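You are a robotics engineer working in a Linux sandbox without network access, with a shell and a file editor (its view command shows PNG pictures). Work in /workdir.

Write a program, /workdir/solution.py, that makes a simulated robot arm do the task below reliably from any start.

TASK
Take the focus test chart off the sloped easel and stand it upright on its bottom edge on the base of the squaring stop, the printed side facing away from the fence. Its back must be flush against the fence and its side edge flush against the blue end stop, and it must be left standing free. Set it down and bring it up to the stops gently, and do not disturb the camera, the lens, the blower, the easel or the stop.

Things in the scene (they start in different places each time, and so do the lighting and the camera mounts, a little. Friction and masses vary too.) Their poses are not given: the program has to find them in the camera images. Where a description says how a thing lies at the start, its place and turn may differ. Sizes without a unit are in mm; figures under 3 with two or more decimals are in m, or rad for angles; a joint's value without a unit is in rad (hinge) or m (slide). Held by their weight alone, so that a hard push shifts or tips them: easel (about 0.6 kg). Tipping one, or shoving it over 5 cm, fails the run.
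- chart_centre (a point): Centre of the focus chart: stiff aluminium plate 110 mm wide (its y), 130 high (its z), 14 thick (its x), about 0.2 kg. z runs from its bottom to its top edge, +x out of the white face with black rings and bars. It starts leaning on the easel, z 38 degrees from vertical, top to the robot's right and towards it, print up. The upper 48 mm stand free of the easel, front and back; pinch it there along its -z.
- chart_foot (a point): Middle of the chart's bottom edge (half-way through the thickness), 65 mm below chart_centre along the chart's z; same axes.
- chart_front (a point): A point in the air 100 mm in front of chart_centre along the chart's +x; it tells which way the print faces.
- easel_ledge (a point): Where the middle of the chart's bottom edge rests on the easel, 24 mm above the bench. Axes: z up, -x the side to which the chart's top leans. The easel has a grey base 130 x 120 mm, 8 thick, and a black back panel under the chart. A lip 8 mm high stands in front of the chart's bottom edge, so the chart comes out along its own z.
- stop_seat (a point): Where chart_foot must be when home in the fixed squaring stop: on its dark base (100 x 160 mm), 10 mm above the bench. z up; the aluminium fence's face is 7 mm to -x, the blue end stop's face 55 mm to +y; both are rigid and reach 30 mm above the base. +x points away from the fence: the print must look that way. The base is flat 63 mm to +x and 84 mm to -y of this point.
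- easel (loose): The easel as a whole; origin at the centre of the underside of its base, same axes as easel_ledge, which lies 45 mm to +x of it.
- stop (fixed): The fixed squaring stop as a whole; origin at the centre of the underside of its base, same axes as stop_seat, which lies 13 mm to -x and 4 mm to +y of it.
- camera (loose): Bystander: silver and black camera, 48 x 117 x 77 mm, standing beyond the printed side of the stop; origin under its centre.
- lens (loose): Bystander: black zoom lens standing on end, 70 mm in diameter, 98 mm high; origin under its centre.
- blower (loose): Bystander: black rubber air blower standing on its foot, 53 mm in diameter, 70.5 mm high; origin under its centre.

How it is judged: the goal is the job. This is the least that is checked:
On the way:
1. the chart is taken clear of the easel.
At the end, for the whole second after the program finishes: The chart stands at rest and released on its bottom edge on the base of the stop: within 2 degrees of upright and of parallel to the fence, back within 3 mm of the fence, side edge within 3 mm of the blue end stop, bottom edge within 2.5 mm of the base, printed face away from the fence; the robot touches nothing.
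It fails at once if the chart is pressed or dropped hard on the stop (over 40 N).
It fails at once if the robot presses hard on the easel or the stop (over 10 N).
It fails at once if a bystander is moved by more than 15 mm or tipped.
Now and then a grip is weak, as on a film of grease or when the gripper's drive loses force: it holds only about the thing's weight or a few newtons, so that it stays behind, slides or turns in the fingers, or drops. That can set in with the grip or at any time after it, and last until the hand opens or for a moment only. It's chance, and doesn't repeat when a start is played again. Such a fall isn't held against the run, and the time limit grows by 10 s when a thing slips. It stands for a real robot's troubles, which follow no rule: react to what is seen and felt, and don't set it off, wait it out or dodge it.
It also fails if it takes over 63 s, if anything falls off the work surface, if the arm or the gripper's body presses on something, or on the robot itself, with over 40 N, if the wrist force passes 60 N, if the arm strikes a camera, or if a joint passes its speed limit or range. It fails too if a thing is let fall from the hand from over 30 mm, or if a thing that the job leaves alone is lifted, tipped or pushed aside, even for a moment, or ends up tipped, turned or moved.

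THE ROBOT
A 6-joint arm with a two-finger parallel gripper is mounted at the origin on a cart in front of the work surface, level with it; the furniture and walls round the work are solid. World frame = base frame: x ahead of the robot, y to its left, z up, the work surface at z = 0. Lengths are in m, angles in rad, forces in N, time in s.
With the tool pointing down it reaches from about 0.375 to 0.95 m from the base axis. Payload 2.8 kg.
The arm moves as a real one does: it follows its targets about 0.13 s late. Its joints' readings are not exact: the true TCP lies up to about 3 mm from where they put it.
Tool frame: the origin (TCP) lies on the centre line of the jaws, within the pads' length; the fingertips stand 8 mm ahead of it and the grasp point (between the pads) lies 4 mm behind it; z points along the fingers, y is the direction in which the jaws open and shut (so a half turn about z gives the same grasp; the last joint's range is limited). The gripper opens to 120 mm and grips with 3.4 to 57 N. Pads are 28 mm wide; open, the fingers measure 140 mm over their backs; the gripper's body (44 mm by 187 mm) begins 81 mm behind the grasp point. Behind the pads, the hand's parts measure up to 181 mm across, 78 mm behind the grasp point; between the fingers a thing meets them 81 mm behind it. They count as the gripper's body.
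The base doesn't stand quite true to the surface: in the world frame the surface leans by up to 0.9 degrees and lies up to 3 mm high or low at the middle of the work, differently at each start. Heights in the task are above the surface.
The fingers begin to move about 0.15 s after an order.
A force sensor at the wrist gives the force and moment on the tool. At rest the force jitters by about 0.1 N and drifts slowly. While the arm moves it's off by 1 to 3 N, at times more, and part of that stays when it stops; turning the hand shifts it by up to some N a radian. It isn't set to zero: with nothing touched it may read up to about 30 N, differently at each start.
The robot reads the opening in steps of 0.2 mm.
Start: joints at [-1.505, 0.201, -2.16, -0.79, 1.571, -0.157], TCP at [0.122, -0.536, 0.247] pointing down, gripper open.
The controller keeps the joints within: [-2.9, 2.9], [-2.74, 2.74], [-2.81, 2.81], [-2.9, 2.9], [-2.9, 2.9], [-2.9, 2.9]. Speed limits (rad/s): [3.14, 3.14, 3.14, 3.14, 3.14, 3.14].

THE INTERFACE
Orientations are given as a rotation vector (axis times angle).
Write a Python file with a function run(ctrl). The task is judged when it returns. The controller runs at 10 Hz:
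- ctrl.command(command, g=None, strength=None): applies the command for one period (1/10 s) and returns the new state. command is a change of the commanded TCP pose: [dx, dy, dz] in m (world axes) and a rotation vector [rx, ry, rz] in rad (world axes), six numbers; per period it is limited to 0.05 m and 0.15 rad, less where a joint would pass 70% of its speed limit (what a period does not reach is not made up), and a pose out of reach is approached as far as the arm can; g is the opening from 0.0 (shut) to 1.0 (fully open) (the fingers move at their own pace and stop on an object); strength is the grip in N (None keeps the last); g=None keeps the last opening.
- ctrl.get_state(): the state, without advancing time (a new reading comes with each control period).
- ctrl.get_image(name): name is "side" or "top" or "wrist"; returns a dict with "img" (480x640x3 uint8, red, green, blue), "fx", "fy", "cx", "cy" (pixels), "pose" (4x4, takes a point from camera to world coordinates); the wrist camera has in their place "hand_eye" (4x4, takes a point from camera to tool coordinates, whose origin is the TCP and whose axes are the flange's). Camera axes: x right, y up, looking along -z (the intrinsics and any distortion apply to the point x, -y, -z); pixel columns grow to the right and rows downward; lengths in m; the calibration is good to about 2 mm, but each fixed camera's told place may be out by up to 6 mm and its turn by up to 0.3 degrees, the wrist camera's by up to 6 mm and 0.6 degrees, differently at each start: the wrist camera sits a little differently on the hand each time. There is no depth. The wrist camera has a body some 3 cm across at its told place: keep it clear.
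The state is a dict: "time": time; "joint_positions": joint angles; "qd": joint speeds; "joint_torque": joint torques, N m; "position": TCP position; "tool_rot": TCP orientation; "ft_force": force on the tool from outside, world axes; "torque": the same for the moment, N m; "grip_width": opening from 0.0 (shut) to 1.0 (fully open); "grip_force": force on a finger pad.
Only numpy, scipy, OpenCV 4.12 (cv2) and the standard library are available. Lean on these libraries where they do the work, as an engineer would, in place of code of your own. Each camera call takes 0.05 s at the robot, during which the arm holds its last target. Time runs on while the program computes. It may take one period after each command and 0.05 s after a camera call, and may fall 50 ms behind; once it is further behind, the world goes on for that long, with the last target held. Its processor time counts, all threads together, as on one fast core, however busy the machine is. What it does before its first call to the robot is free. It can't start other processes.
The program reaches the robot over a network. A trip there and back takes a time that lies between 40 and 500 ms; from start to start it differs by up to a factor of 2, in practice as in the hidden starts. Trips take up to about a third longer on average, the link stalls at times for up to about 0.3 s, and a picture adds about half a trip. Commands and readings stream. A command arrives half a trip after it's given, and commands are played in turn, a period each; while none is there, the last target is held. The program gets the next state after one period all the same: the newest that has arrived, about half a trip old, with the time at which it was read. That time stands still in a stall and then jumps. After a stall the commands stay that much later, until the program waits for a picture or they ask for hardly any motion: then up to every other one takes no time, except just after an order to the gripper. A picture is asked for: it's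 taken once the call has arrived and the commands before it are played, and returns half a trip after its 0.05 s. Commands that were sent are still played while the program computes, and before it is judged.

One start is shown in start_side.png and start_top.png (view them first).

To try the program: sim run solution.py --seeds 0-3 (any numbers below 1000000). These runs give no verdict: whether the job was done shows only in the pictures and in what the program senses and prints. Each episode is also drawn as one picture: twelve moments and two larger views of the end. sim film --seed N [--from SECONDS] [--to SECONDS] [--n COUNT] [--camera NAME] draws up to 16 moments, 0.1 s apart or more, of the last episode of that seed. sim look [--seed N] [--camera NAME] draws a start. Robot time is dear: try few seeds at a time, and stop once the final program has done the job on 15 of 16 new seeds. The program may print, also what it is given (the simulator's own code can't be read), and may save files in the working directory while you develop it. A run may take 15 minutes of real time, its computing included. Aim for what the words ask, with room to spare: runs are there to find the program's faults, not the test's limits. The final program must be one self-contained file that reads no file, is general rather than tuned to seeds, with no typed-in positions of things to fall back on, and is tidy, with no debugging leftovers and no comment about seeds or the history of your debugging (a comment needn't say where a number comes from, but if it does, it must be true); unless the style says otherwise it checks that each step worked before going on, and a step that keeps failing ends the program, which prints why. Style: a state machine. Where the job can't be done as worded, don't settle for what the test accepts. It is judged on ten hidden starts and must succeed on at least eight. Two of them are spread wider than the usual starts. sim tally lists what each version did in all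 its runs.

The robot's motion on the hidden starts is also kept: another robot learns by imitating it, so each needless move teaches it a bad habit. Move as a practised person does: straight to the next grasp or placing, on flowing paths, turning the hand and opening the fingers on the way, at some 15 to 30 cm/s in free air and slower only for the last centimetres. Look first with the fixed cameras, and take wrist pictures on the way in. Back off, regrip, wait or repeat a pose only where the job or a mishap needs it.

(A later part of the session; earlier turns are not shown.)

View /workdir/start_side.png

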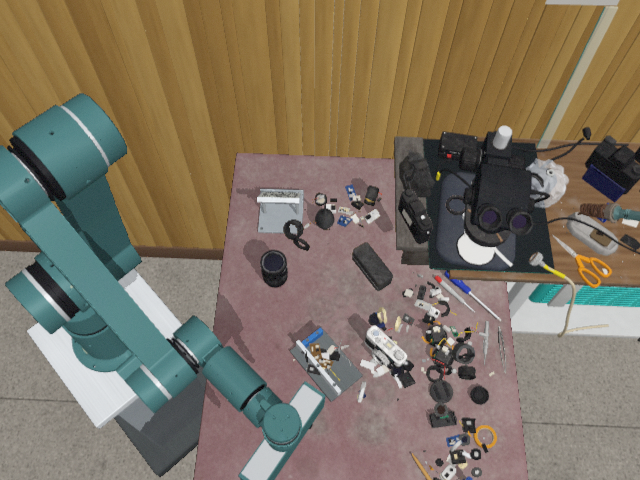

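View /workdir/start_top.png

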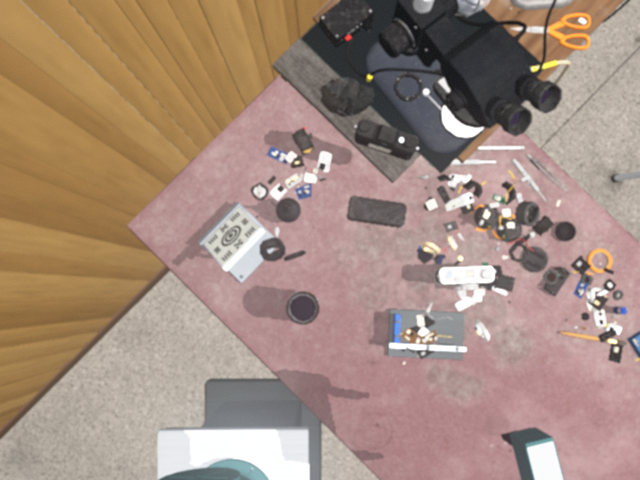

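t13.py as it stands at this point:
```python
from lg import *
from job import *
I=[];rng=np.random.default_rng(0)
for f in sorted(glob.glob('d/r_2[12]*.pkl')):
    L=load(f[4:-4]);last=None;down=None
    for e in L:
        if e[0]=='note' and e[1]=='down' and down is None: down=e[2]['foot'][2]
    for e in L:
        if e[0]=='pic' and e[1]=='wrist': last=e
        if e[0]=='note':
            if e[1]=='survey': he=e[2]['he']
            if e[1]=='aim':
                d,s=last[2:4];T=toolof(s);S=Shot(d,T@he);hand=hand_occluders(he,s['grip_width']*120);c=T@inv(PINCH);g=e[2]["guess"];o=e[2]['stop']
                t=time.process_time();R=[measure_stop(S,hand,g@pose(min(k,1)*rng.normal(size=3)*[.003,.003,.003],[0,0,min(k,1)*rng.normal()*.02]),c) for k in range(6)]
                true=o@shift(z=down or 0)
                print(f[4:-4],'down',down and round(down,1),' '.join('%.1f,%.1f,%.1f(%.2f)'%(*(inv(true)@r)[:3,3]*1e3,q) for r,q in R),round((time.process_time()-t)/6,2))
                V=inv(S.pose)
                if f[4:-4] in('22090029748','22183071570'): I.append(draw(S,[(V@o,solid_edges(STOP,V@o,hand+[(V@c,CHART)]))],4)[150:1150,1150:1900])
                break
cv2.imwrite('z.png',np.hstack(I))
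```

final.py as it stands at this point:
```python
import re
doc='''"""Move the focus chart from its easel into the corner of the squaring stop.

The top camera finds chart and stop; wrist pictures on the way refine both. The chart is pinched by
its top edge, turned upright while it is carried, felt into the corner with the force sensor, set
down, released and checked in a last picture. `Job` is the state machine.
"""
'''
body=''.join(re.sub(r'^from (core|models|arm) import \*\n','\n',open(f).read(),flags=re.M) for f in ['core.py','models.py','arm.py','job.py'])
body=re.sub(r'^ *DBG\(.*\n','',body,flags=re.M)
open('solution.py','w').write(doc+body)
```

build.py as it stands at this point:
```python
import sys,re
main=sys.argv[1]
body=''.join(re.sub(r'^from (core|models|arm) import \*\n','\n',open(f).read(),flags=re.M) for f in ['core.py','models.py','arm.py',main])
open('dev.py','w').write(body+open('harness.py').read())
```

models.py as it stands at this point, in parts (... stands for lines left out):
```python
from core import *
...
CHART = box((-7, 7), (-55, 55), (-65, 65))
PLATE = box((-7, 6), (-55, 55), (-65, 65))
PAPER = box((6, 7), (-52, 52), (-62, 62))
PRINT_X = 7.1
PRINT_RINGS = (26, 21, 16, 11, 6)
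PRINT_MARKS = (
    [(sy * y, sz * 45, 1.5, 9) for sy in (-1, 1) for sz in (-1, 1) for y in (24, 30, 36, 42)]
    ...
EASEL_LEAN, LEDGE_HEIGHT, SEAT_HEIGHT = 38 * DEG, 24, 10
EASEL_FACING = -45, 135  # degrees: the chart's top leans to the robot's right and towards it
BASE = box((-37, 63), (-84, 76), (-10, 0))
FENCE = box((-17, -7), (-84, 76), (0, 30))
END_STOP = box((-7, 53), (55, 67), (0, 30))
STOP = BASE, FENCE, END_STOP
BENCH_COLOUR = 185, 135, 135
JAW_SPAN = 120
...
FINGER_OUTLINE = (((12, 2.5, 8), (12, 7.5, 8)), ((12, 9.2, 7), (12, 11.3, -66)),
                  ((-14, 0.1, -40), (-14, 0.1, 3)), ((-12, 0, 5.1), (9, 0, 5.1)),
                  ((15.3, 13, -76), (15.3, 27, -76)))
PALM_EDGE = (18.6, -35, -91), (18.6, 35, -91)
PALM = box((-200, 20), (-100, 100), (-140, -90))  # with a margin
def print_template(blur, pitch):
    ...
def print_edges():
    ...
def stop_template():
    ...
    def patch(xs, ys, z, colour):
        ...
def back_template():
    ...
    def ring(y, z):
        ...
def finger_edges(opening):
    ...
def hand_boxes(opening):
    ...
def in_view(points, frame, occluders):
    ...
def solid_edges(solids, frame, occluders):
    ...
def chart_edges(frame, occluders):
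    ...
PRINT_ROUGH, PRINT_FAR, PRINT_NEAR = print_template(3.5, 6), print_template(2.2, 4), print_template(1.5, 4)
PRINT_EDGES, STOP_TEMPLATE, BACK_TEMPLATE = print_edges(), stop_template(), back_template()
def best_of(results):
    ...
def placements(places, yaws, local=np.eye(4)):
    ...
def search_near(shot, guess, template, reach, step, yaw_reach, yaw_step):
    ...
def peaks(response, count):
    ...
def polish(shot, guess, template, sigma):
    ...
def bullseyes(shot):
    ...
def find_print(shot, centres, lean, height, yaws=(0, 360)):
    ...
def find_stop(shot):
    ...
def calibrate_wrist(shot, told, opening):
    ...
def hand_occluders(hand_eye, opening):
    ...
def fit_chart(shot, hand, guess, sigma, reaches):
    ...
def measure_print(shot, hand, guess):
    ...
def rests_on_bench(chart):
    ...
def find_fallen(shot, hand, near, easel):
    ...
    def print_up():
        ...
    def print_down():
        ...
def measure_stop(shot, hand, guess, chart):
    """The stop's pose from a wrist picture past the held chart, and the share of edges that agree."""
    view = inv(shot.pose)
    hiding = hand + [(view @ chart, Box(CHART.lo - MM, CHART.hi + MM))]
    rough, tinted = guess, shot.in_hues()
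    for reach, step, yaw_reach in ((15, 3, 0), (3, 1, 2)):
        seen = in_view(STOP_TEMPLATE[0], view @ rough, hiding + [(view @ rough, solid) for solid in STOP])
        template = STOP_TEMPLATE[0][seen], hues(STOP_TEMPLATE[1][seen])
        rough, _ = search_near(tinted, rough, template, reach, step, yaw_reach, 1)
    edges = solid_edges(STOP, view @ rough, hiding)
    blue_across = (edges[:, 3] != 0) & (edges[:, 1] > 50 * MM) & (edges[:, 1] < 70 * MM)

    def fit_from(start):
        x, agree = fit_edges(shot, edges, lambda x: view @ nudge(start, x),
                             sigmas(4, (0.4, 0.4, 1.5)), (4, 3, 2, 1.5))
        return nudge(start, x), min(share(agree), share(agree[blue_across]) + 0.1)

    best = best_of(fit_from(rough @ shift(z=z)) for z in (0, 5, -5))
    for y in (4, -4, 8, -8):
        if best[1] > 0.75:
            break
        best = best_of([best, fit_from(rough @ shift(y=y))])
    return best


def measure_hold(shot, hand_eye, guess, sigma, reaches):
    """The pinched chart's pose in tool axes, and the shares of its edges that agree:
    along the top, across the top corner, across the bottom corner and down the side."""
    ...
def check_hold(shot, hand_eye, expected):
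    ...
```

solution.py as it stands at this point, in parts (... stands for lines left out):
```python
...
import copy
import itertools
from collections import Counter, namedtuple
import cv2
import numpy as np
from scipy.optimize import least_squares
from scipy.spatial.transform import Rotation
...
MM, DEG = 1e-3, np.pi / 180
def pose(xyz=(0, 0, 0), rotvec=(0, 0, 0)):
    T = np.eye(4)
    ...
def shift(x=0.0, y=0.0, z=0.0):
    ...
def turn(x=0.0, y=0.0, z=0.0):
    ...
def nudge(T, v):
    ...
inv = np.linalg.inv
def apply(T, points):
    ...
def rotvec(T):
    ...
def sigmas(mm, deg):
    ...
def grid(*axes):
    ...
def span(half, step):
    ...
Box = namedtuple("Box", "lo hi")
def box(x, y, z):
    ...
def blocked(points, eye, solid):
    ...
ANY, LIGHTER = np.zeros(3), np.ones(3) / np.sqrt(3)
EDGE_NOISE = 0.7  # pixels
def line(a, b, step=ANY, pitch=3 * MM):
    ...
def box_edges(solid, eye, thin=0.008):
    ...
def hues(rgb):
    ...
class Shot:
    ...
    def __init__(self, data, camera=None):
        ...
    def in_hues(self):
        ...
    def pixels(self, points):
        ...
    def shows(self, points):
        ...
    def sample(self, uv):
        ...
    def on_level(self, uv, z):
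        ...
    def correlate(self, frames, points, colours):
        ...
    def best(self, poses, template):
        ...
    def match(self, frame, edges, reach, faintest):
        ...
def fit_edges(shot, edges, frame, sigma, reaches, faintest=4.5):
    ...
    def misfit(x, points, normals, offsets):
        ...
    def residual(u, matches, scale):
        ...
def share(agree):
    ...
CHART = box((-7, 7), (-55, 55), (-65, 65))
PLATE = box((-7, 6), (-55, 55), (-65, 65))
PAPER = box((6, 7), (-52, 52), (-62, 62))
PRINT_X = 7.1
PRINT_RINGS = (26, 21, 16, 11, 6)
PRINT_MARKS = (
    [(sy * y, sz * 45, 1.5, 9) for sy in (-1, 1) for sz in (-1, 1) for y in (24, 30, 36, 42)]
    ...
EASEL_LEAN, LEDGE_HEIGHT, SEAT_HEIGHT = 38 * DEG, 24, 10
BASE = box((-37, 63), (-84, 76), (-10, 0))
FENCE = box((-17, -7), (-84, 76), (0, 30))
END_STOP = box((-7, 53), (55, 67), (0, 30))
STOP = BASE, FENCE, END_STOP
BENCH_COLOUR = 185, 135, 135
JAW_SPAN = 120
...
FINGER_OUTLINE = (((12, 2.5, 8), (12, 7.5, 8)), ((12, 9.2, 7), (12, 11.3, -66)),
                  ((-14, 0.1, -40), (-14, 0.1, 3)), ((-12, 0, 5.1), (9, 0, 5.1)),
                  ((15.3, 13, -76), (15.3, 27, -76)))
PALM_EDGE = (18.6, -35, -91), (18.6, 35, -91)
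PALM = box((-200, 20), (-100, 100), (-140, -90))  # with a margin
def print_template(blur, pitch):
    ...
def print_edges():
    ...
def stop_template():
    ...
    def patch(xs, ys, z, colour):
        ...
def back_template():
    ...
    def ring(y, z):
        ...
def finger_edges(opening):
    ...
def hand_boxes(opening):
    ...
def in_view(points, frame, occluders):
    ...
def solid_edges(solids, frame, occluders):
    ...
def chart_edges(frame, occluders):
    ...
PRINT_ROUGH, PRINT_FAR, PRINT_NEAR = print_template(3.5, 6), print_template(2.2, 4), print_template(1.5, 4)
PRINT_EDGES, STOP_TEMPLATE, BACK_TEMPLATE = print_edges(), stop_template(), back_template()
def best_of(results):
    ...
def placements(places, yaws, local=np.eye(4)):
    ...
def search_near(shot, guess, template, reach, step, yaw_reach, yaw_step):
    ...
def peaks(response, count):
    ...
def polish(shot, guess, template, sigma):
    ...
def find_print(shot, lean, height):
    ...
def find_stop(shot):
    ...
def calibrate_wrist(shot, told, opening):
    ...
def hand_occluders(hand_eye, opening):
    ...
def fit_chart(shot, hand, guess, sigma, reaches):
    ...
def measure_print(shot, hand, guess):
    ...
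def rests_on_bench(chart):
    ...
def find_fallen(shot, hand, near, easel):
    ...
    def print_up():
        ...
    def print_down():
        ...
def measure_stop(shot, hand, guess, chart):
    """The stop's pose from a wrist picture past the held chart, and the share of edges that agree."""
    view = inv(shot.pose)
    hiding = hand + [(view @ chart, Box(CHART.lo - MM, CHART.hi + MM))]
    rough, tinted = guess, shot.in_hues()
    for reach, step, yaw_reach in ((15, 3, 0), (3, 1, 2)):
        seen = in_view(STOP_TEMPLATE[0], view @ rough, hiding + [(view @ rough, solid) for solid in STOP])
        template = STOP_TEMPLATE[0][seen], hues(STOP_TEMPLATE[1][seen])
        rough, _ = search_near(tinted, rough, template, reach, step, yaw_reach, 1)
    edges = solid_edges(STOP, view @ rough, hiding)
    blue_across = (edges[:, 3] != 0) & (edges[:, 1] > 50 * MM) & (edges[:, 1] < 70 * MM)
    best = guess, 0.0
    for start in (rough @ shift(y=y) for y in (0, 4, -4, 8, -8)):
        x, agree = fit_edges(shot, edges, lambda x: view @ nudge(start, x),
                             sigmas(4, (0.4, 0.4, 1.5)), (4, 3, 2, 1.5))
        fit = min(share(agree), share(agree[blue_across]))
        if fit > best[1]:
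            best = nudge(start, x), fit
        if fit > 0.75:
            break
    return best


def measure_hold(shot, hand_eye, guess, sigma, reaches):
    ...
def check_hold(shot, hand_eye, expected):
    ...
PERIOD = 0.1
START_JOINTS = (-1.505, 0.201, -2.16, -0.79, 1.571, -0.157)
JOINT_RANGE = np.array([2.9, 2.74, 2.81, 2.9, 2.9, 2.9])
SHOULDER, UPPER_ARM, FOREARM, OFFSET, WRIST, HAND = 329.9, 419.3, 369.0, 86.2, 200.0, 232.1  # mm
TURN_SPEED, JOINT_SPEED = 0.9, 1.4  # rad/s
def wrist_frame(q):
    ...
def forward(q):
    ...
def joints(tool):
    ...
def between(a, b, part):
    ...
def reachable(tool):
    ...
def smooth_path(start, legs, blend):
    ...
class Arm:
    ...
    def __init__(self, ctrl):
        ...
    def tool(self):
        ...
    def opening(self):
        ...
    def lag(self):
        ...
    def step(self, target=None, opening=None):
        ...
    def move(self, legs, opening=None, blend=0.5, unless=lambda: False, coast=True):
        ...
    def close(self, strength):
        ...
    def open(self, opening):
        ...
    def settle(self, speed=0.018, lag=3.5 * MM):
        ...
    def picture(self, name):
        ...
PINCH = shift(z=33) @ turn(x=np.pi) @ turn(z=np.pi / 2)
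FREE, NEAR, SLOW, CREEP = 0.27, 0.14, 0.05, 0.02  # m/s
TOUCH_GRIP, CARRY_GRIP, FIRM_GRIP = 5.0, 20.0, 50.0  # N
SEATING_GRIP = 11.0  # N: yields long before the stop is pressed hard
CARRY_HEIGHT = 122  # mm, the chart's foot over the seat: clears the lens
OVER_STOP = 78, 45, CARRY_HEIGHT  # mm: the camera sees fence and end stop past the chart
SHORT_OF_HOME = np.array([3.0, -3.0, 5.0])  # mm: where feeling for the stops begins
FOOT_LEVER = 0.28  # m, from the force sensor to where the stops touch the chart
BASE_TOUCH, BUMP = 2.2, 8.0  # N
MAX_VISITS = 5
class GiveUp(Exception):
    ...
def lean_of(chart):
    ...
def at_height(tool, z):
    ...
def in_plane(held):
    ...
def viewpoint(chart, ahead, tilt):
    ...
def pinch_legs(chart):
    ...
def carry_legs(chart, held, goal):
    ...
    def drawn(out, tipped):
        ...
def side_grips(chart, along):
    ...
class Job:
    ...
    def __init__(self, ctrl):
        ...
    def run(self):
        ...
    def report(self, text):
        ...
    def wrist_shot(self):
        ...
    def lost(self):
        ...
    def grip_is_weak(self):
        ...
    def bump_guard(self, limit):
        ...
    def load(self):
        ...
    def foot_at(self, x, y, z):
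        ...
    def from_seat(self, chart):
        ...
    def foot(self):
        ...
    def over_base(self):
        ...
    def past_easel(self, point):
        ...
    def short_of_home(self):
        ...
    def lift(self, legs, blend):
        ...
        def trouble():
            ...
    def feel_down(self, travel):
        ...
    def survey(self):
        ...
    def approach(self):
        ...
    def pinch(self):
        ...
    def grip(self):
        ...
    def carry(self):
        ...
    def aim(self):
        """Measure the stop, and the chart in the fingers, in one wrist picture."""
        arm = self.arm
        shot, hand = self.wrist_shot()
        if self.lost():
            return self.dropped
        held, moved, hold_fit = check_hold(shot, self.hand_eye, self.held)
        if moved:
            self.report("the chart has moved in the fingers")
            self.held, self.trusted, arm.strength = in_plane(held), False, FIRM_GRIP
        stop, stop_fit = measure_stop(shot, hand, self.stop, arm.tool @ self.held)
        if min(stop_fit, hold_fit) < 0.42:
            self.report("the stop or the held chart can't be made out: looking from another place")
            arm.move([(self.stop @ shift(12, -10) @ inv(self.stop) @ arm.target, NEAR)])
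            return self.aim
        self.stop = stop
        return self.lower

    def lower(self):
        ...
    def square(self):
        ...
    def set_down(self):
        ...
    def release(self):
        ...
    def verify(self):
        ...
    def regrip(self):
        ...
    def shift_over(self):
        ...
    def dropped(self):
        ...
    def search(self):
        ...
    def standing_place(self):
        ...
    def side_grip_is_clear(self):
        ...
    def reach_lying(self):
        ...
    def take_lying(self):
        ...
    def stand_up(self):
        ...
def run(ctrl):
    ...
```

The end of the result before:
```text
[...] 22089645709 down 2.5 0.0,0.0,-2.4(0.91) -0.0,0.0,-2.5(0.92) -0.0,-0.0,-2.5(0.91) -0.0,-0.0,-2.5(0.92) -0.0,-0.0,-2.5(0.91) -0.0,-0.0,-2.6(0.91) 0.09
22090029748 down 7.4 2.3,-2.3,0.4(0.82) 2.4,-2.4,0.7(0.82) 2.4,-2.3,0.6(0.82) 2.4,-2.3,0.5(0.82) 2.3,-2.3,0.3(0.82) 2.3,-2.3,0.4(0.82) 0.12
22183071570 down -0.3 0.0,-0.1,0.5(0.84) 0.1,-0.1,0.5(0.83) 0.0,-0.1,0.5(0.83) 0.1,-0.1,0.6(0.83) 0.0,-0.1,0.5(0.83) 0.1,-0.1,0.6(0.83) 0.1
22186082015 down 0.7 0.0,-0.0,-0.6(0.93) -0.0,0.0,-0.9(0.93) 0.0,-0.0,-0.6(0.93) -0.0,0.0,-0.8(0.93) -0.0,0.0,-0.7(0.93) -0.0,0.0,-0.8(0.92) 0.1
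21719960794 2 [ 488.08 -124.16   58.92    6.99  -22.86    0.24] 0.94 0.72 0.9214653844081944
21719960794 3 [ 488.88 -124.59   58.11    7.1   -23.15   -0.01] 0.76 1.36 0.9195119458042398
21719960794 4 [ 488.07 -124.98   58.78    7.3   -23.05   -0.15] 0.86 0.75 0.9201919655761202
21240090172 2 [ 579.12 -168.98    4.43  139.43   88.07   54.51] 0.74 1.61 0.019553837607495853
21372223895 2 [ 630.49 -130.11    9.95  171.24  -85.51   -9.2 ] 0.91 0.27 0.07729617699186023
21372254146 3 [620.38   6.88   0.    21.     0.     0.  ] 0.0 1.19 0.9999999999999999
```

```bash
cd /workdir && python3 - <<'E'
s=open('models.py').read()
def rep(a,b):
    global s
    assert s.count(a)==1,a
    s=s.replace(a,b)
rep('''
    def fit_from(start):''','''    fence_ends = (edges[:, 3] != 0) & (edges[:, 0] < FENCE.hi[0]) & (edges[:, 2] > 0)  # these fix the distance

    def fit_from(start):''')
rep("return nudge(start, x), min(share(agree), share(agree[blue_across]) + 0.1)","return nudge(start, x), min(share(agree), share(agree[blue_across])) * (0.8 + 0.2 * share(agree[fence_ends]))")
rep('''    best = best_of(fit_from(rough @ shift(z=z)) for z in (0, 5, -5))
    for y in (4, -4, 8, -8):
        if best[1] > 0.75:
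            break
        best = best_of([best, fit_from(rough @ shift(y=y))])
''','''    best = guess, 0.0
    for y, z in ((0, 0), (0, 5), (0, -5), (4, 0), (-4, 0), (8, 0), (-8, 0)):
        best = best_of([best, fit_from(rough @ shift(y=y, z=z))])
        if best[1] > 0.78:
            break
''')
open('models.py','w').write(s)
E
OMP_NUM_THREADS=1 python3 t13.py
```

```text
21076781014 down -0.7 -0.0,0.0,0.7(0.80) 0.0,0.0,0.8(0.76) -0.0,0.0,0.6(0.80) -0.0,0.0,0.6(0.80) 0.0,0.0,0.8(0.80) -0.0,0.0,0.6(0.80) 0.11
21076784043 down 3.1 -0.0,0.0,-3.1(0.91) -0.0,0.0,-3.2(0.91) -0.0,0.0,-3.1(0.91) 0.0,-0.0,-3.1(0.91) 0.0,-0.0,-3.1(0.92) 0.0,-0.0,-3.0(0.92) 0.06
21076824496 down -1.0 -0.0,0.0,1.0(0.94) -0.0,-0.0,0.9(0.94) -0.0,-0.0,0.9(0.94) 0.0,-0.0,1.1(0.94) 0.0,-0.0,1.1(0.94) -0.0,-0.0,1.0(0.94) 0.05
21076911840 down -1.1 0.0,0.0,1.1(0.90) 0.0,0.0,1.2(0.90) 0.0,0.0,1.1(0.90) 0.1,0.0,1.4(0.89) 0.0,0.0,1.2(0.90) 0.0,0.0,1.1(0.90) 0.06
21099357872 down -0.6 0.0,0.0,0.6(0.88) -0.1,0.0,0.4(0.87) -0.0,0.0,0.5(0.88) -0.0,-0.0,0.5(0.86) -0.0,-0.0,0.6(0.86) -0.1,-0.0,0.4(0.87) 0.07
21100331393 down -2.3 0.0,0.0,2.3(0.90) -0.0,0.0,2.2(0.91) 0.0,-0.0,2.3(0.91) -0.0,0.0,2.3(0.91) -0.0,0.0,2.2(0.91) 0.0,-0.0,2.3(0.91) 0.06
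21101169948 down 0.1 0.0,0.0,-0.1(0.81) 0.5,-0.2,1.0(0.85) -0.1,-0.0,-0.3(0.82) -0.4,0.4,-1.6(0.81) 0.5,-0.2,0.9(0.85) 0.4,-0.2,0.9(0.85) 0.05
21103376565 down 0.8 -0.0,0.0,-0.8(0.79) -0.0,-0.0,-0.8(0.78) -0.4,0.3,-2.2(0.82) -0.0,-0.0,-0.8(0.79) -0.2,0.1,-1.6(0.81) -0.3,0.3,-2.1(0.83) 0.05
21240090172 down 5.8 0.0,0.0,-5.8(0.91) -0.0,-0.0,-5.9(0.91) -0.1,0.0,-6.1(0.90) -0.0,-0.0,-5.9(0.90) -0.0,0.0,-6.0(0.91) -0.0,-0.0,-5.9(0.91) 0.05
21372292198 down None 0.9,-0.9,3.2(0.83) 1.0,-0.9,3.2(0.84) 0.8,-0.8,3.0(0.81) 0.8,-0.9,3.0(0.82) 0.6,-0.7,2.3(0.79) -0.6,0.8,-2.7(0.72) 0.08
21904326302 down 1.0 0.0,-0.0,-1.0(0.93) 0.1,-0.0,-0.9(0.96) 0.0,-0.0,-1.0(0.94) 0.1,-0.0,-0.9(0.96) 0.0,0.0,-1.0(0.95) -0.1,-0.0,-1.2(0.93) 0.05
21904514338 down 2.0 -0.0,0.0,-2.0(0.81) -0.0,-0.0,-2.0(0.82) -0.0,-0.0,-2.0(0.82) -0.0,0.0,-2.1(0.82) -0.1,0.1,-2.2(0.80) -0.1,0.0,-2.2(0.81) 0.08
21904776088 down 1.2 0.0,-0.0,-1.1(0.90) -1.0,0.9,-4.3(0.82) -1.0,0.9,-4.4(0.83) -0.0,-0.0,-1.2(0.90) 0.0,-0.0,-1.1(0.90) -0.9,0.9,-4.2(0.82) 0.06
22085868583 down 1.8 0.0,0.0,-1.8(0.95) -0.0,-0.0,-1.9(0.95) -0.1,0.0,-2.1(0.92) -0.0,-0.0,-1.8(0.95) 0.0,-0.0,-1.7(0.96) 0.0,-0.0,-1.8(0.96) 0.06
22089416575 down -0.1 0.0,-0.0,0.1(0.86) 0.0,-0.1,0.3(0.85) -0.0,0.1,-0.0(0.86) -0.1,0.1,-0.4(0.87) 0.0,-0.1,0.3(0.84) 0.0,-0.0,0.2(0.85) 0.06
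22089645709 down 2.5 0.0,-0.0,-2.5(0.91) -0.0,0.0,-2.5(0.92) -0.0,-0.0,-2.5(0.91) -0.0,-0.0,-2.6(0.91) -0.0,-0.0,-2.5(0.91) -0.0,-0.0,-2.6(0.91) 0.06
22090029748 down 7.4 2.3,-2.3,0.4(0.82) 2.4,-2.4,0.6(0.81) 2.4,-2.3,0.6(0.82) 2.4,-2.4,0.7(0.81) 2.3,-2.3,0.4(0.82) 2.4,-2.3,0.5(0.82) 0.07
22183071570 down -0.3 0.0,-0.0,0.3(0.83) 0.1,-0.1,0.5(0.83) 0.0,-0.1,0.5(0.83) 0.1,-0.1,0.7(0.83) 0.0,-0.1,0.5(0.83) 0.1,-0.1,0.8(0.82) 0.06
22186082015 down 0.7 0.0,0.0,-0.7(0.93) -0.0,0.0,-0.7(0.92) 0.0,-0.0,-0.7(0.92) -0.0,0.0,-0.8(0.93) -0.0,0.0,-0.8(0.92) -0.0,0.0,-0.8(0.92) 0.05
```

```bash
cd /workdir && python3 - <<'E'
s=open('models.py').read()
s=s.replace('''        if best[1] > 0.78:
            break
    return best


def measure_hold''','''        if best[1] > 0.85:
            break
    return best


def measure_hold''')
s=s.replace("return nudge(start, x), min(share(agree), share(agree[blue_across])) * (0.8 + 0.2 * share(agree[fence_ends]))","fit = min(share(agree), share(agree[blue_across]))\n        return nudge(start, x), fit * (0.8 + 0.2 * share(agree[fence_ends]))")
s=s.replace("""    fence_ends = (edges[:, 3] != 0) & (edges[:, 0] < FENCE.hi[0]) & (edges[:, 2] > 0)  # these fix the distance""","""    fence_ends = (edges[:, 3] != 0) & (edges[:, 0] < FENCE.hi[0]) & (edges[:, 2] > 0)""")
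open('models.py','w').write(s)
s=open('job.py').read()
s=s.replace("if min(stop_fit, hold_fit) < 0.42:","if min(stop_fit, hold_fit) < 0.4:")
open('job.py','w').write(s)
E
python3 final.py; python3 build.py job.py; awk 'length>112' solution.py; sim run solution.py --seeds 19,20,203,226
```

```text
    """A picture with its intrinsics and the camera's pose in the world. Frames passed in are object-to-camera."""
    """A fallen chart, flat or leaning, either face up, in a wrist picture; and the share of edges that agree."""
            rough, _ = tinted.best(placements(places, np.arange(0, turns, 15) * DEG, turn(y=lean)), BACK_TEMPLATE)
seed 19: ran (15.95 s, 0.55 s of it while the program computed)
  peaks (forces smoothed over 0.04 s; joint_speed as a share of its limit): {'wrist_N': 5.68, 'joint_speed': 0.44}
  printed:
     14.5 s  the chart stands in the corner: -0.6 mm off the fence, -0.4 mm off the end stop, 0.7 degrees askew
seed 20: ran (15.28 s, 0.38 s of it while the program computed)
  peaks (forces smoothed over 0.04 s; joint_speed as a share of its limit): {'wrist_N': 4.77, 'joint_speed': 0.43}
  printed:
     13.9 s  the chart stands in the corner: -0.1 mm off the fence, -0.1 mm off the end stop, 0.2 degrees askew
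seed 203: ran (16.49 s, 0.47 s of it while the program computed)
  peaks (forces smoothed over 0.04 s; joint_speed as a share of its limit): {'wrist_N': 5.58, 'joint_speed': 0.43}
  printed:
     15.1 s  the chart stands in the corner: -0.0 mm off the fence, -0.3 mm off the end stop, 0.1 degrees askew
seed 226: ran (14.82 s, 0.28 s of it while the program computed)
  peaks (forces smoothed over 0.04 s; joint_speed as a share of its limit): {'wrist_N': 8.14, 'joint_speed': 0.45}
  printed:
     13.5 s  the chart stands in the corner: -0.6 mm off the fence, -0.2 mm off the end stop, 0.1 degrees askew
seed 19 drawn, picture: /workdir/pics/film_54_19.png
seed 20 drawn, picture: /workdir/pics/film_54_20.png
seed 203 drawn, picture: /workdir/pics/film_54_203.png
seed 226 drawn, picture: /workdir/pics/film_54_226.png
4 run
```

```bash
cd /workdir && python3 - <<'E'
def rep(a,b):
    global s
    assert s.count(a)==1,a
    s=s.replace(a,b)
s=open('core.py').read()
rep('"""A picture with its intrinsics and the camera\'s pose in the world. Frames passed in are object-to-camera."""','"""A picture with its intrinsics and the camera\'s world pose. A `frame` is an object-to-camera pose."""')
open('core.py','w').write(s)
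s=open('models.py').read()
rep('"""A fallen chart, flat or leaning, either face up, in a wrist picture; and the share of edges that agree."""','"""The pose of a fallen chart, flat or leaning, either face up, and the share of edges that agree."""')
rep('''            rough, _ = tinted.best(placements(places, np.arange(0, turns, 15) * DEG, turn(y=lean)), BACK_TEMPLATE)
''','''            poses = placements(places, np.arange(0, turns, 15) * DEG, turn(y=lean))
            rough, _ = tinted.best(poses, BACK_TEMPLATE)
''')
open('models.py','w').write(s)
E
python3 final.py; python3 build.py job.py; grep -n "DBG\|seed\|open(" solution.py | grep -v "arm.open\|def open"; sim run solution.py --seeds 300-307
```

View /workdir/pics/film_54_203.png

```text
seed 300: ran (16.01 s, 0.51 s of it while the program computed)
  peaks (forces smoothed over 0.04 s; joint_speed as a share of its limit): {'wrist_N': 5.36, 'joint_speed': 0.44}
  printed:
     14.6 s  the chart stands in the corner: 0.1 mm off the fence, -0.0 mm off the end stop, 0.8 degrees askew
seed 301: ran (16.69 s, 0.45 s of it while the program computed)
  peaks (forces smoothed over 0.04 s; joint_speed as a share of its limit): {'wrist_N': 7.12, 'joint_speed': 0.41}
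  printed:
     15.2 s  the chart stands in the corner: 0.1 mm off the fence, 1.0 mm off the end stop, 0.2 degrees askew
seed 302: ran (16.25 s, 0.31 s of it while the program computed)
  peaks (forces smoothed over 0.04 s; joint_speed as a share of its limit): {'wrist_N': 7.83, 'joint_speed': 0.42}
  printed:
     14.9 s  the chart stands in the corner: -0.5 mm off the fence, 0.3 mm off the end stop, 0.4 degrees askew
seed 303: ran (15.92 s, 0.42 s of it while the program computed)
  peaks (forces smoothed over 0.04 s; joint_speed as a share of its limit): {'wrist_N': 5.61, 'joint_speed': 0.44}
  printed:
     14.5 s  the chart stands in the corner: -0.4 mm off the fence, -0.4 mm off the end stop, 0.2 degrees askew
seed 304: ran (16.54 s, 0.67 s of it while the program computed)
  peaks (forces smoothed over 0.04 s; joint_speed as a share of its limit): {'wrist_N': 5.0, 'joint_speed': 0.42}
  printed:
     15.1 s  the chart stands in the corner: -0.2 mm off the fence, 0.4 mm off the end stop, 0.6 degrees askew
seed 305: ran (15.24 s, 0.62 s of it while the program computed)
  peaks (forces smoothed over 0.04 s; joint_speed as a share of its limit): {'wrist_N': 6.55, 'joint_speed': 0.42}
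  printed:
     13.8 s  the chart stands in the corner: -0.5 mm off the fence, -0.1 mm off the end stop, 0.6 degrees askew
seed 306: ran (16.29 s, 0.56 s of it while the program computed)
  peaks (forces smoothed over 0.04 s; joint_speed as a share of its limit): {'wrist_N': 6.79, 'joint_speed': 0.39}
  printed:
     14.8 s  the chart stands in the corner: -0.3 mm off the fence, 0.0 mm off the end stop, 0.7 degrees askew
seed 307: ran (15.49 s, 0.47 s of it while the program computed)
  peaks (forces smoothed over 0.04 s; joint_speed as a share of its limit): {'wrist_N': 13.68, 'joint_speed': 0.43}
  printed:
     14.1 s  the chart stands in the corner: -0.0 mm off the fence, -0.3 mm off the end stop, 0.5 degrees askew
seed 300 drawn, picture: /workdir/pics/film_62_300.png
seed 301 drawn, picture: /workdir/pics/film_62_301.png
seed 302 drawn, picture: /workdir/pics/film_62_302.png
seed 303 drawn, picture: /workdir/pics/film_62_303.png
seed 304 drawn, picture: /workdir/pics/film_62_304.png
seed 305 drawn, picture: /workdir/pics/film_62_305.png
seed 306 drawn, picture: /workdir/pics/film_62_306.png
seed 307 drawn, picture: /workdir/pics/film_62_307.png
8 run
```

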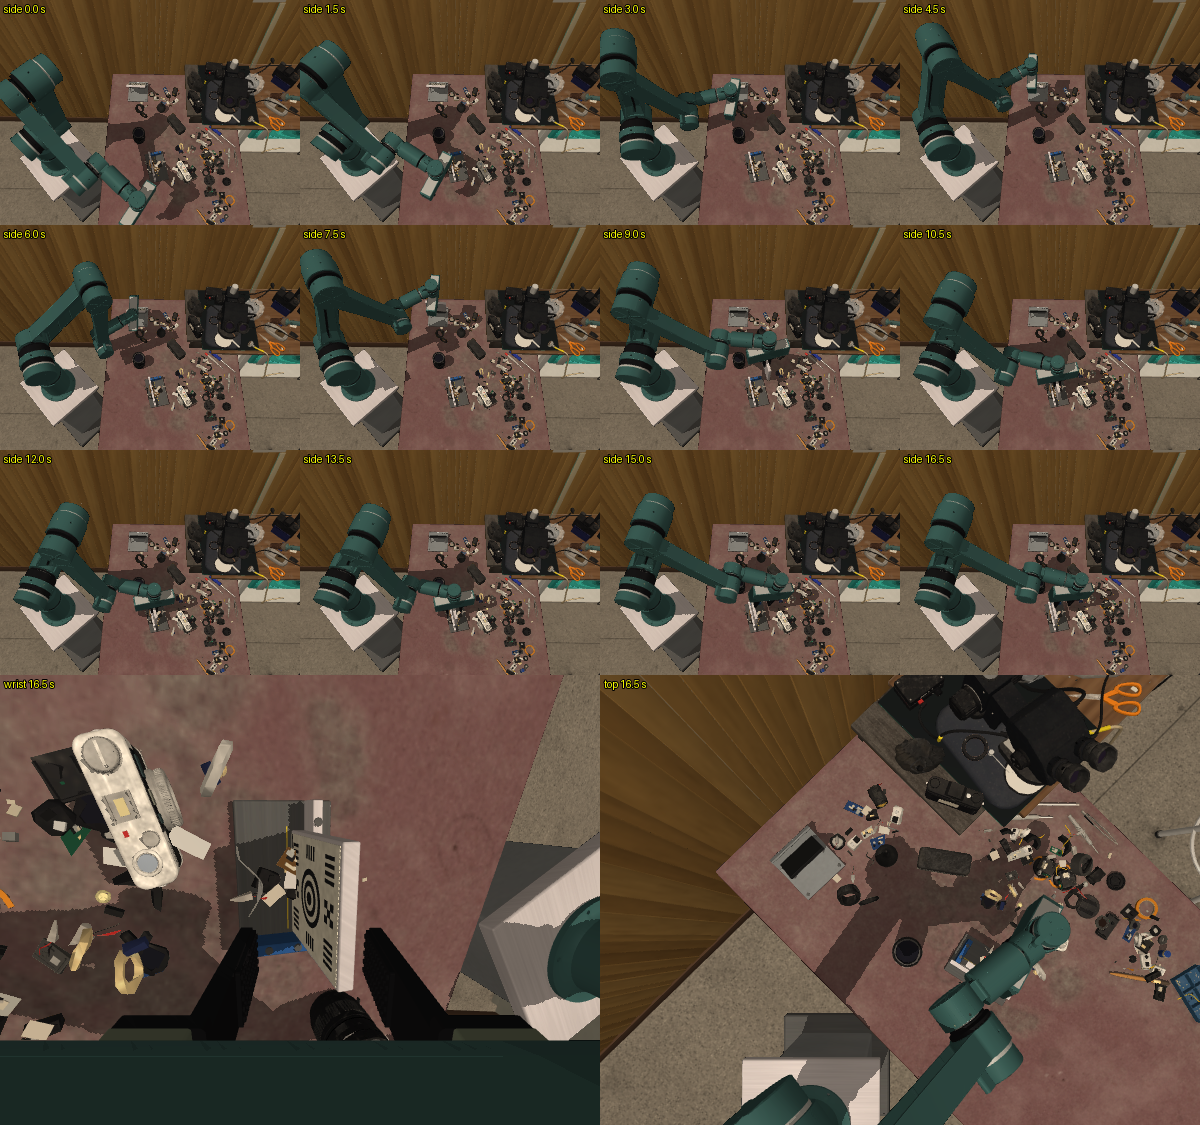

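```bash
cd /workdir && sim run solution.py --seeds 308-315 | grep -v drawn; sim tally; python3 - <<'E'
import cv2,glob,numpy as np,os
I=[]
for s in range(300,316):
    f=max(glob.glob('/workdir/pics/film_*_%d.png'%s),key=os.path.getmtime);im=cv2.imread(f)[675:]
    t=cv2.resize(im[80:340,170:420],None,fx=.96,fy=.96);cv2.putText(t,str(s),(5,20),0,.6,(0,255,255),2)
    I.append(np.hstack([t,cv2.resize(im[100:360,720:970],None,fx=.96,fy=.96)]))
cv2.imwrite('/workdir/z.png',np.vstack([np.hstack(I[i:i+4]) for i in range(0,16,4)]))
E
```

View /workdir/z.png

```text
seed 308: ran (16.14 s, 0.42 s of it while the program computed)
  peaks (forces smoothed over 0.04 s; joint_speed as a share of its limit): {'wrist_N': 3.7, 'joint_speed': 0.44}
  printed:
     14.7 s  the chart stands in the corner: -0.7 mm off the fence, 0.9 mm off the end stop, 0.5 degrees askew
seed 309: ran (15.36 s, 0.29 s of it while the program computed)
  peaks (forces smoothed over 0.04 s; joint_speed as a share of its limit): {'wrist_N': 5.84, 'joint_speed': 0.45}
  printed:
     14.0 s  the chart stands in the corner: -0.5 mm off the fence, 0.0 mm off the end stop, 0.5 degrees askew
seed 310: ran (15.85 s, 0.38 s of it while the program computed)
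  peaks (forces smoothed over 0.04 s; joint_speed as a share of its limit): {'wrist_N': 6.45, 'joint_speed': 0.43}
  printed:
     14.5 s  the chart stands in the corner: -0.2 mm off the fence, -0.4 mm off the end stop, 0.3 degrees askew
seed 311: ran (15.52 s, 0.52 s of it while the program computed)
  peaks (forces smoothed over 0.04 s; joint_speed as a share of its limit): {'wrist_N': 5.18, 'joint_speed': 0.43}
  printed:
     14.1 s  the chart stands in the corner: -0.0 mm off the fence, 0.2 mm off the end stop, 0.3 degrees askew
seed 312: ran (14.54 s, 0.33 s of it while the program computed)
  peaks (forces smoothed over 0.04 s; joint_speed as a share of its limit): {'wrist_N': 12.3, 'joint_speed': 0.44}
  printed:
     13.1 s  the chart stands in the corner: -0.1 mm off the fence, 0.0 mm off the end stop, 0.3 degrees askew
seed 313: ran (15.72 s, 0.38 s of it while the program computed)
  peaks (forces smoothed over 0.04 s; joint_speed as a share of its limit): {'wrist_N': 6.4, 'joint_speed': 0.42}
  printed:
     14.3 s  the chart stands in the corner: -0.6 mm off the fence, -0.1 mm off the end stop, 0.3 degrees askew
seed 314: ran (15.32 s, 0.51 s of it while the program computed)
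  peaks (forces smoothed over 0.04 s; joint_speed as a share of its limit): {'wrist_N': 4.78, 'joint_speed': 0.44}
  printed:
     13.9 s  the chart stands in the corner: -0.1 mm off the fence, 0.2 mm off the end stop, 0.4 degrees askew
seed 315: ran (14.82 s, 0.28 s of it while the program computed)
  peaks (forces smoothed over 0.04 s; joint_speed as a share of its limit): {'wrist_N': 4.72, 'joint_speed': 0.45}
  printed:
     13.5 s  the chart stands in the corner: -0.3 mm off the fence, -0.0 mm off the end stop, 0.5 degrees askew
8 run
versions 1-8: 32 runs
version 9, devi7.py: 1 runs, on seeds 7; peak wrist force 2 N, highest fall 22 mm, largest shift of a thing to be left alone 197 mm
version 10, devi5.py: 1 runs, on seeds 5; peak wrist force 3 N, highest fall 633 mm, largest shift of a thing to be left alone 0 mm
version 11, devi10.py: 1 runs, on seeds 10; peak wrist force 11 N, highest fall 4 mm, largest shift of a thing to be left alone 0 mm
version 12, devi8.py: 1 runs, on seeds 8; peak wrist force 61 N, highest fall 69 mm, largest shift of a thing to be left alone 2 mm
version 13, devi7.py: 1 runs, on seeds 7; peak wrist force 2 N, highest fall 92 mm, largest shift of a thing to be left alone 8 mm
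version 14, devi9.py: 1 runs, on seeds 9; peak wrist force 4 N, highest fall 109 mm, largest shift of a thing to be left alone 1 mm
version 15, devi8.py: 1 runs, on seeds 8; peak wrist force 33 N, highest fall 114 mm, largest shift of a thing to be left alone 0 mm
version 16, dev.py: 3 runs, on seeds 12-14; peak wrist force 9 N, highest fall 0 mm, largest shift of a thing to be left alone 0 mm
version 17, dev.py: 4 runs, on seeds 14-17; peak wrist force 8 N, highest fall 0 mm, largest shift of a thing to be left alone 0 mm
version 18, dev.py: 4 runs, on seeds 16,18-20; peak wrist force 8 N, highest fall 0 mm, largest shift of a thing to be left alone 0 mm
version 19, solution.py: 4 runs, on seeds 19-20,203,226; peak wrist force 8 N, highest fall 0 mm, largest shift of a thing to be left alone 0 mm
version 20, solution.py as it stands: 16 runs, on seeds 300-315; peak wrist force 14 N, highest fall 0 mm, largest shift of a thing to be left alone 0 mm
```

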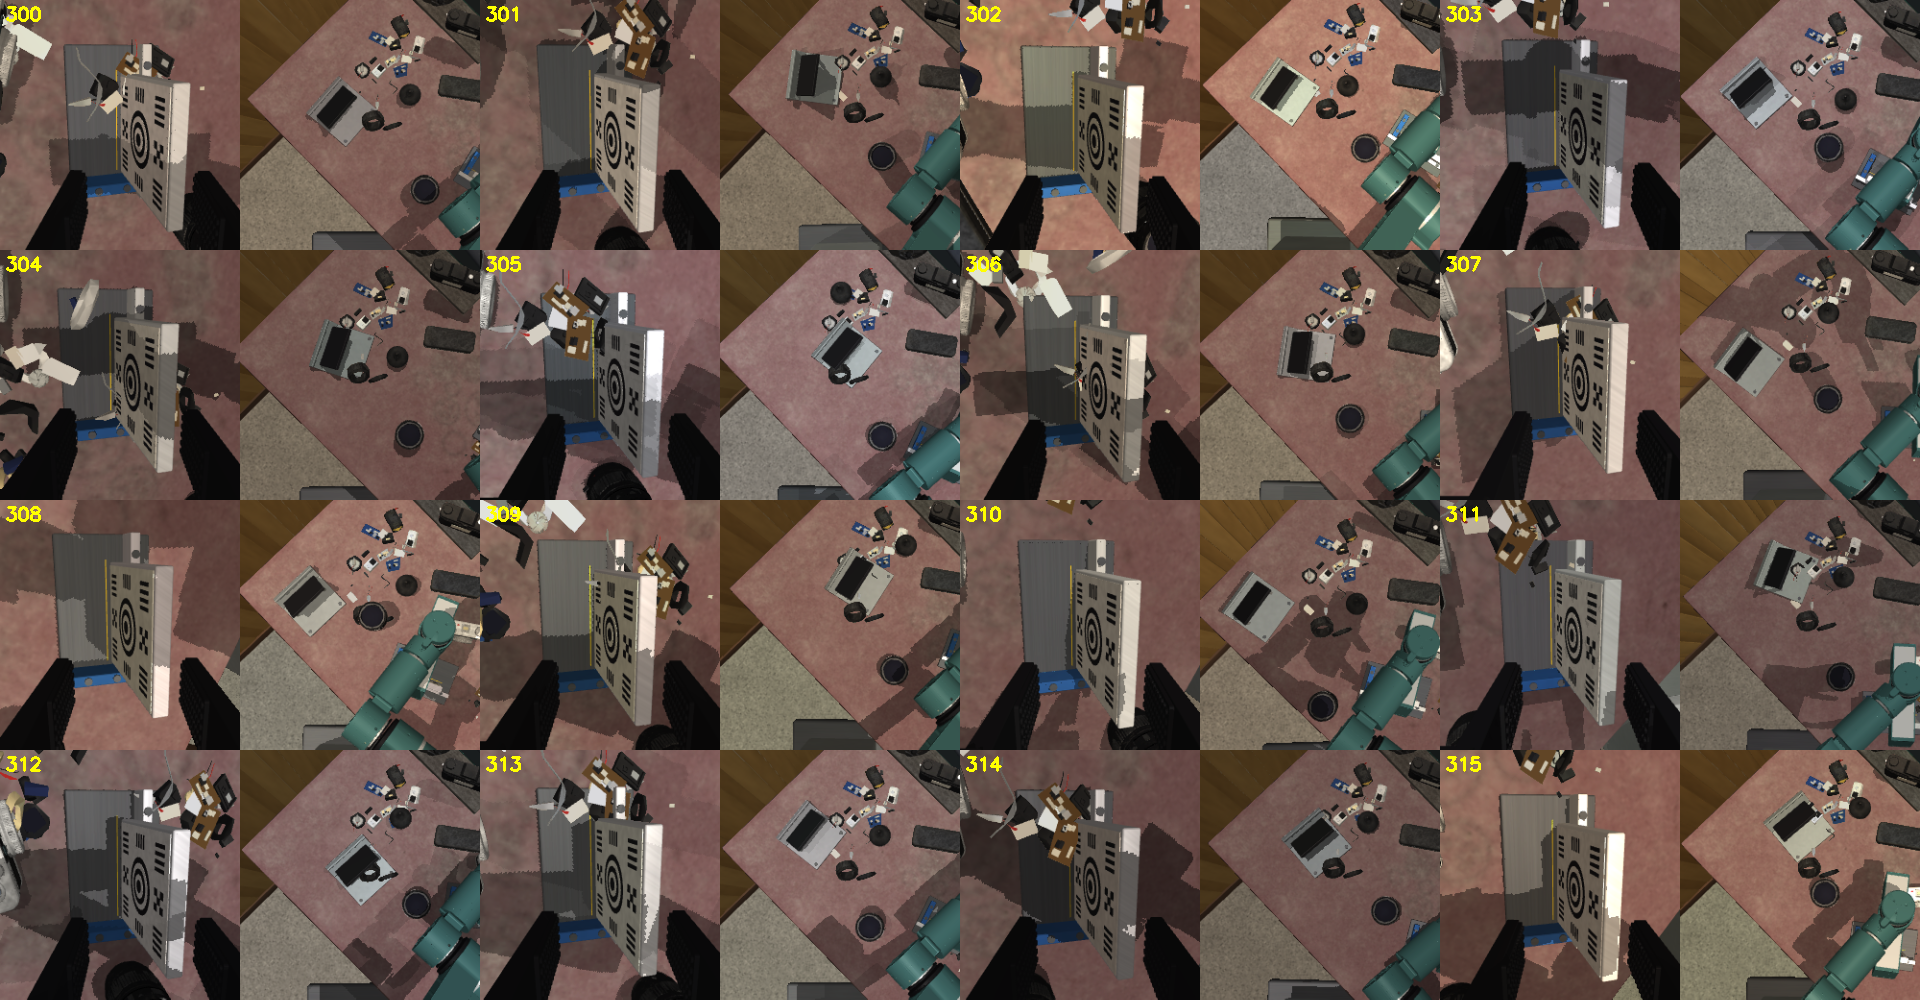

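```bash
cd /workdir && python3 - <<'E'
import ast,builtins,solution as S
t=ast.parse(open('solution.py').read())
stored={n.id for n in ast.walk(t) if isinstance(n,ast.Name) and isinstance(n.ctx,ast.Store)}|{n.arg for n in ast.walk(t) if isinstance(n,ast.arg)}|{n.name for n in ast.walk(t) if isinstance(n,(ast.FunctionDef,ast.ExceptHandler))}
print('undefined',{n.id for n in ast.walk(t) if isinstance(n,ast.Name)}-stored-set(dir(S))-set(dir(builtins)))
A=[n for n in ast.walk(t) if isinstance(n,ast.Attribute) and isinstance(n.value,ast.Name) and n.value.id in('self','arm')]
print('attrs',{n.attr for n in A}-{n.attr for n in A if isinstance(n.ctx,ast.Store)}-stored)
E
wc -l solution.py; grep -n "^import\|^from" solution.py; grep -ci "seed\|dbg\|pickle" solution.py; sim tally | tail -1
```

```text
undefined set()
attrs set()
1227 solution.py
7:import copy
8:import itertools
9:from collections import Counter, namedtuple
11:import cv2
12:import numpy as np
13:from scipy.optimize import least_squares
14:from scipy.spatial.transform import Rotation
0
version 20, solution.py as it stands: 16 runs, on seeds 300-315; peak wrist force 14 N, highest fall 0 mm, largest shift of a thing to be left alone 0 mm
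```

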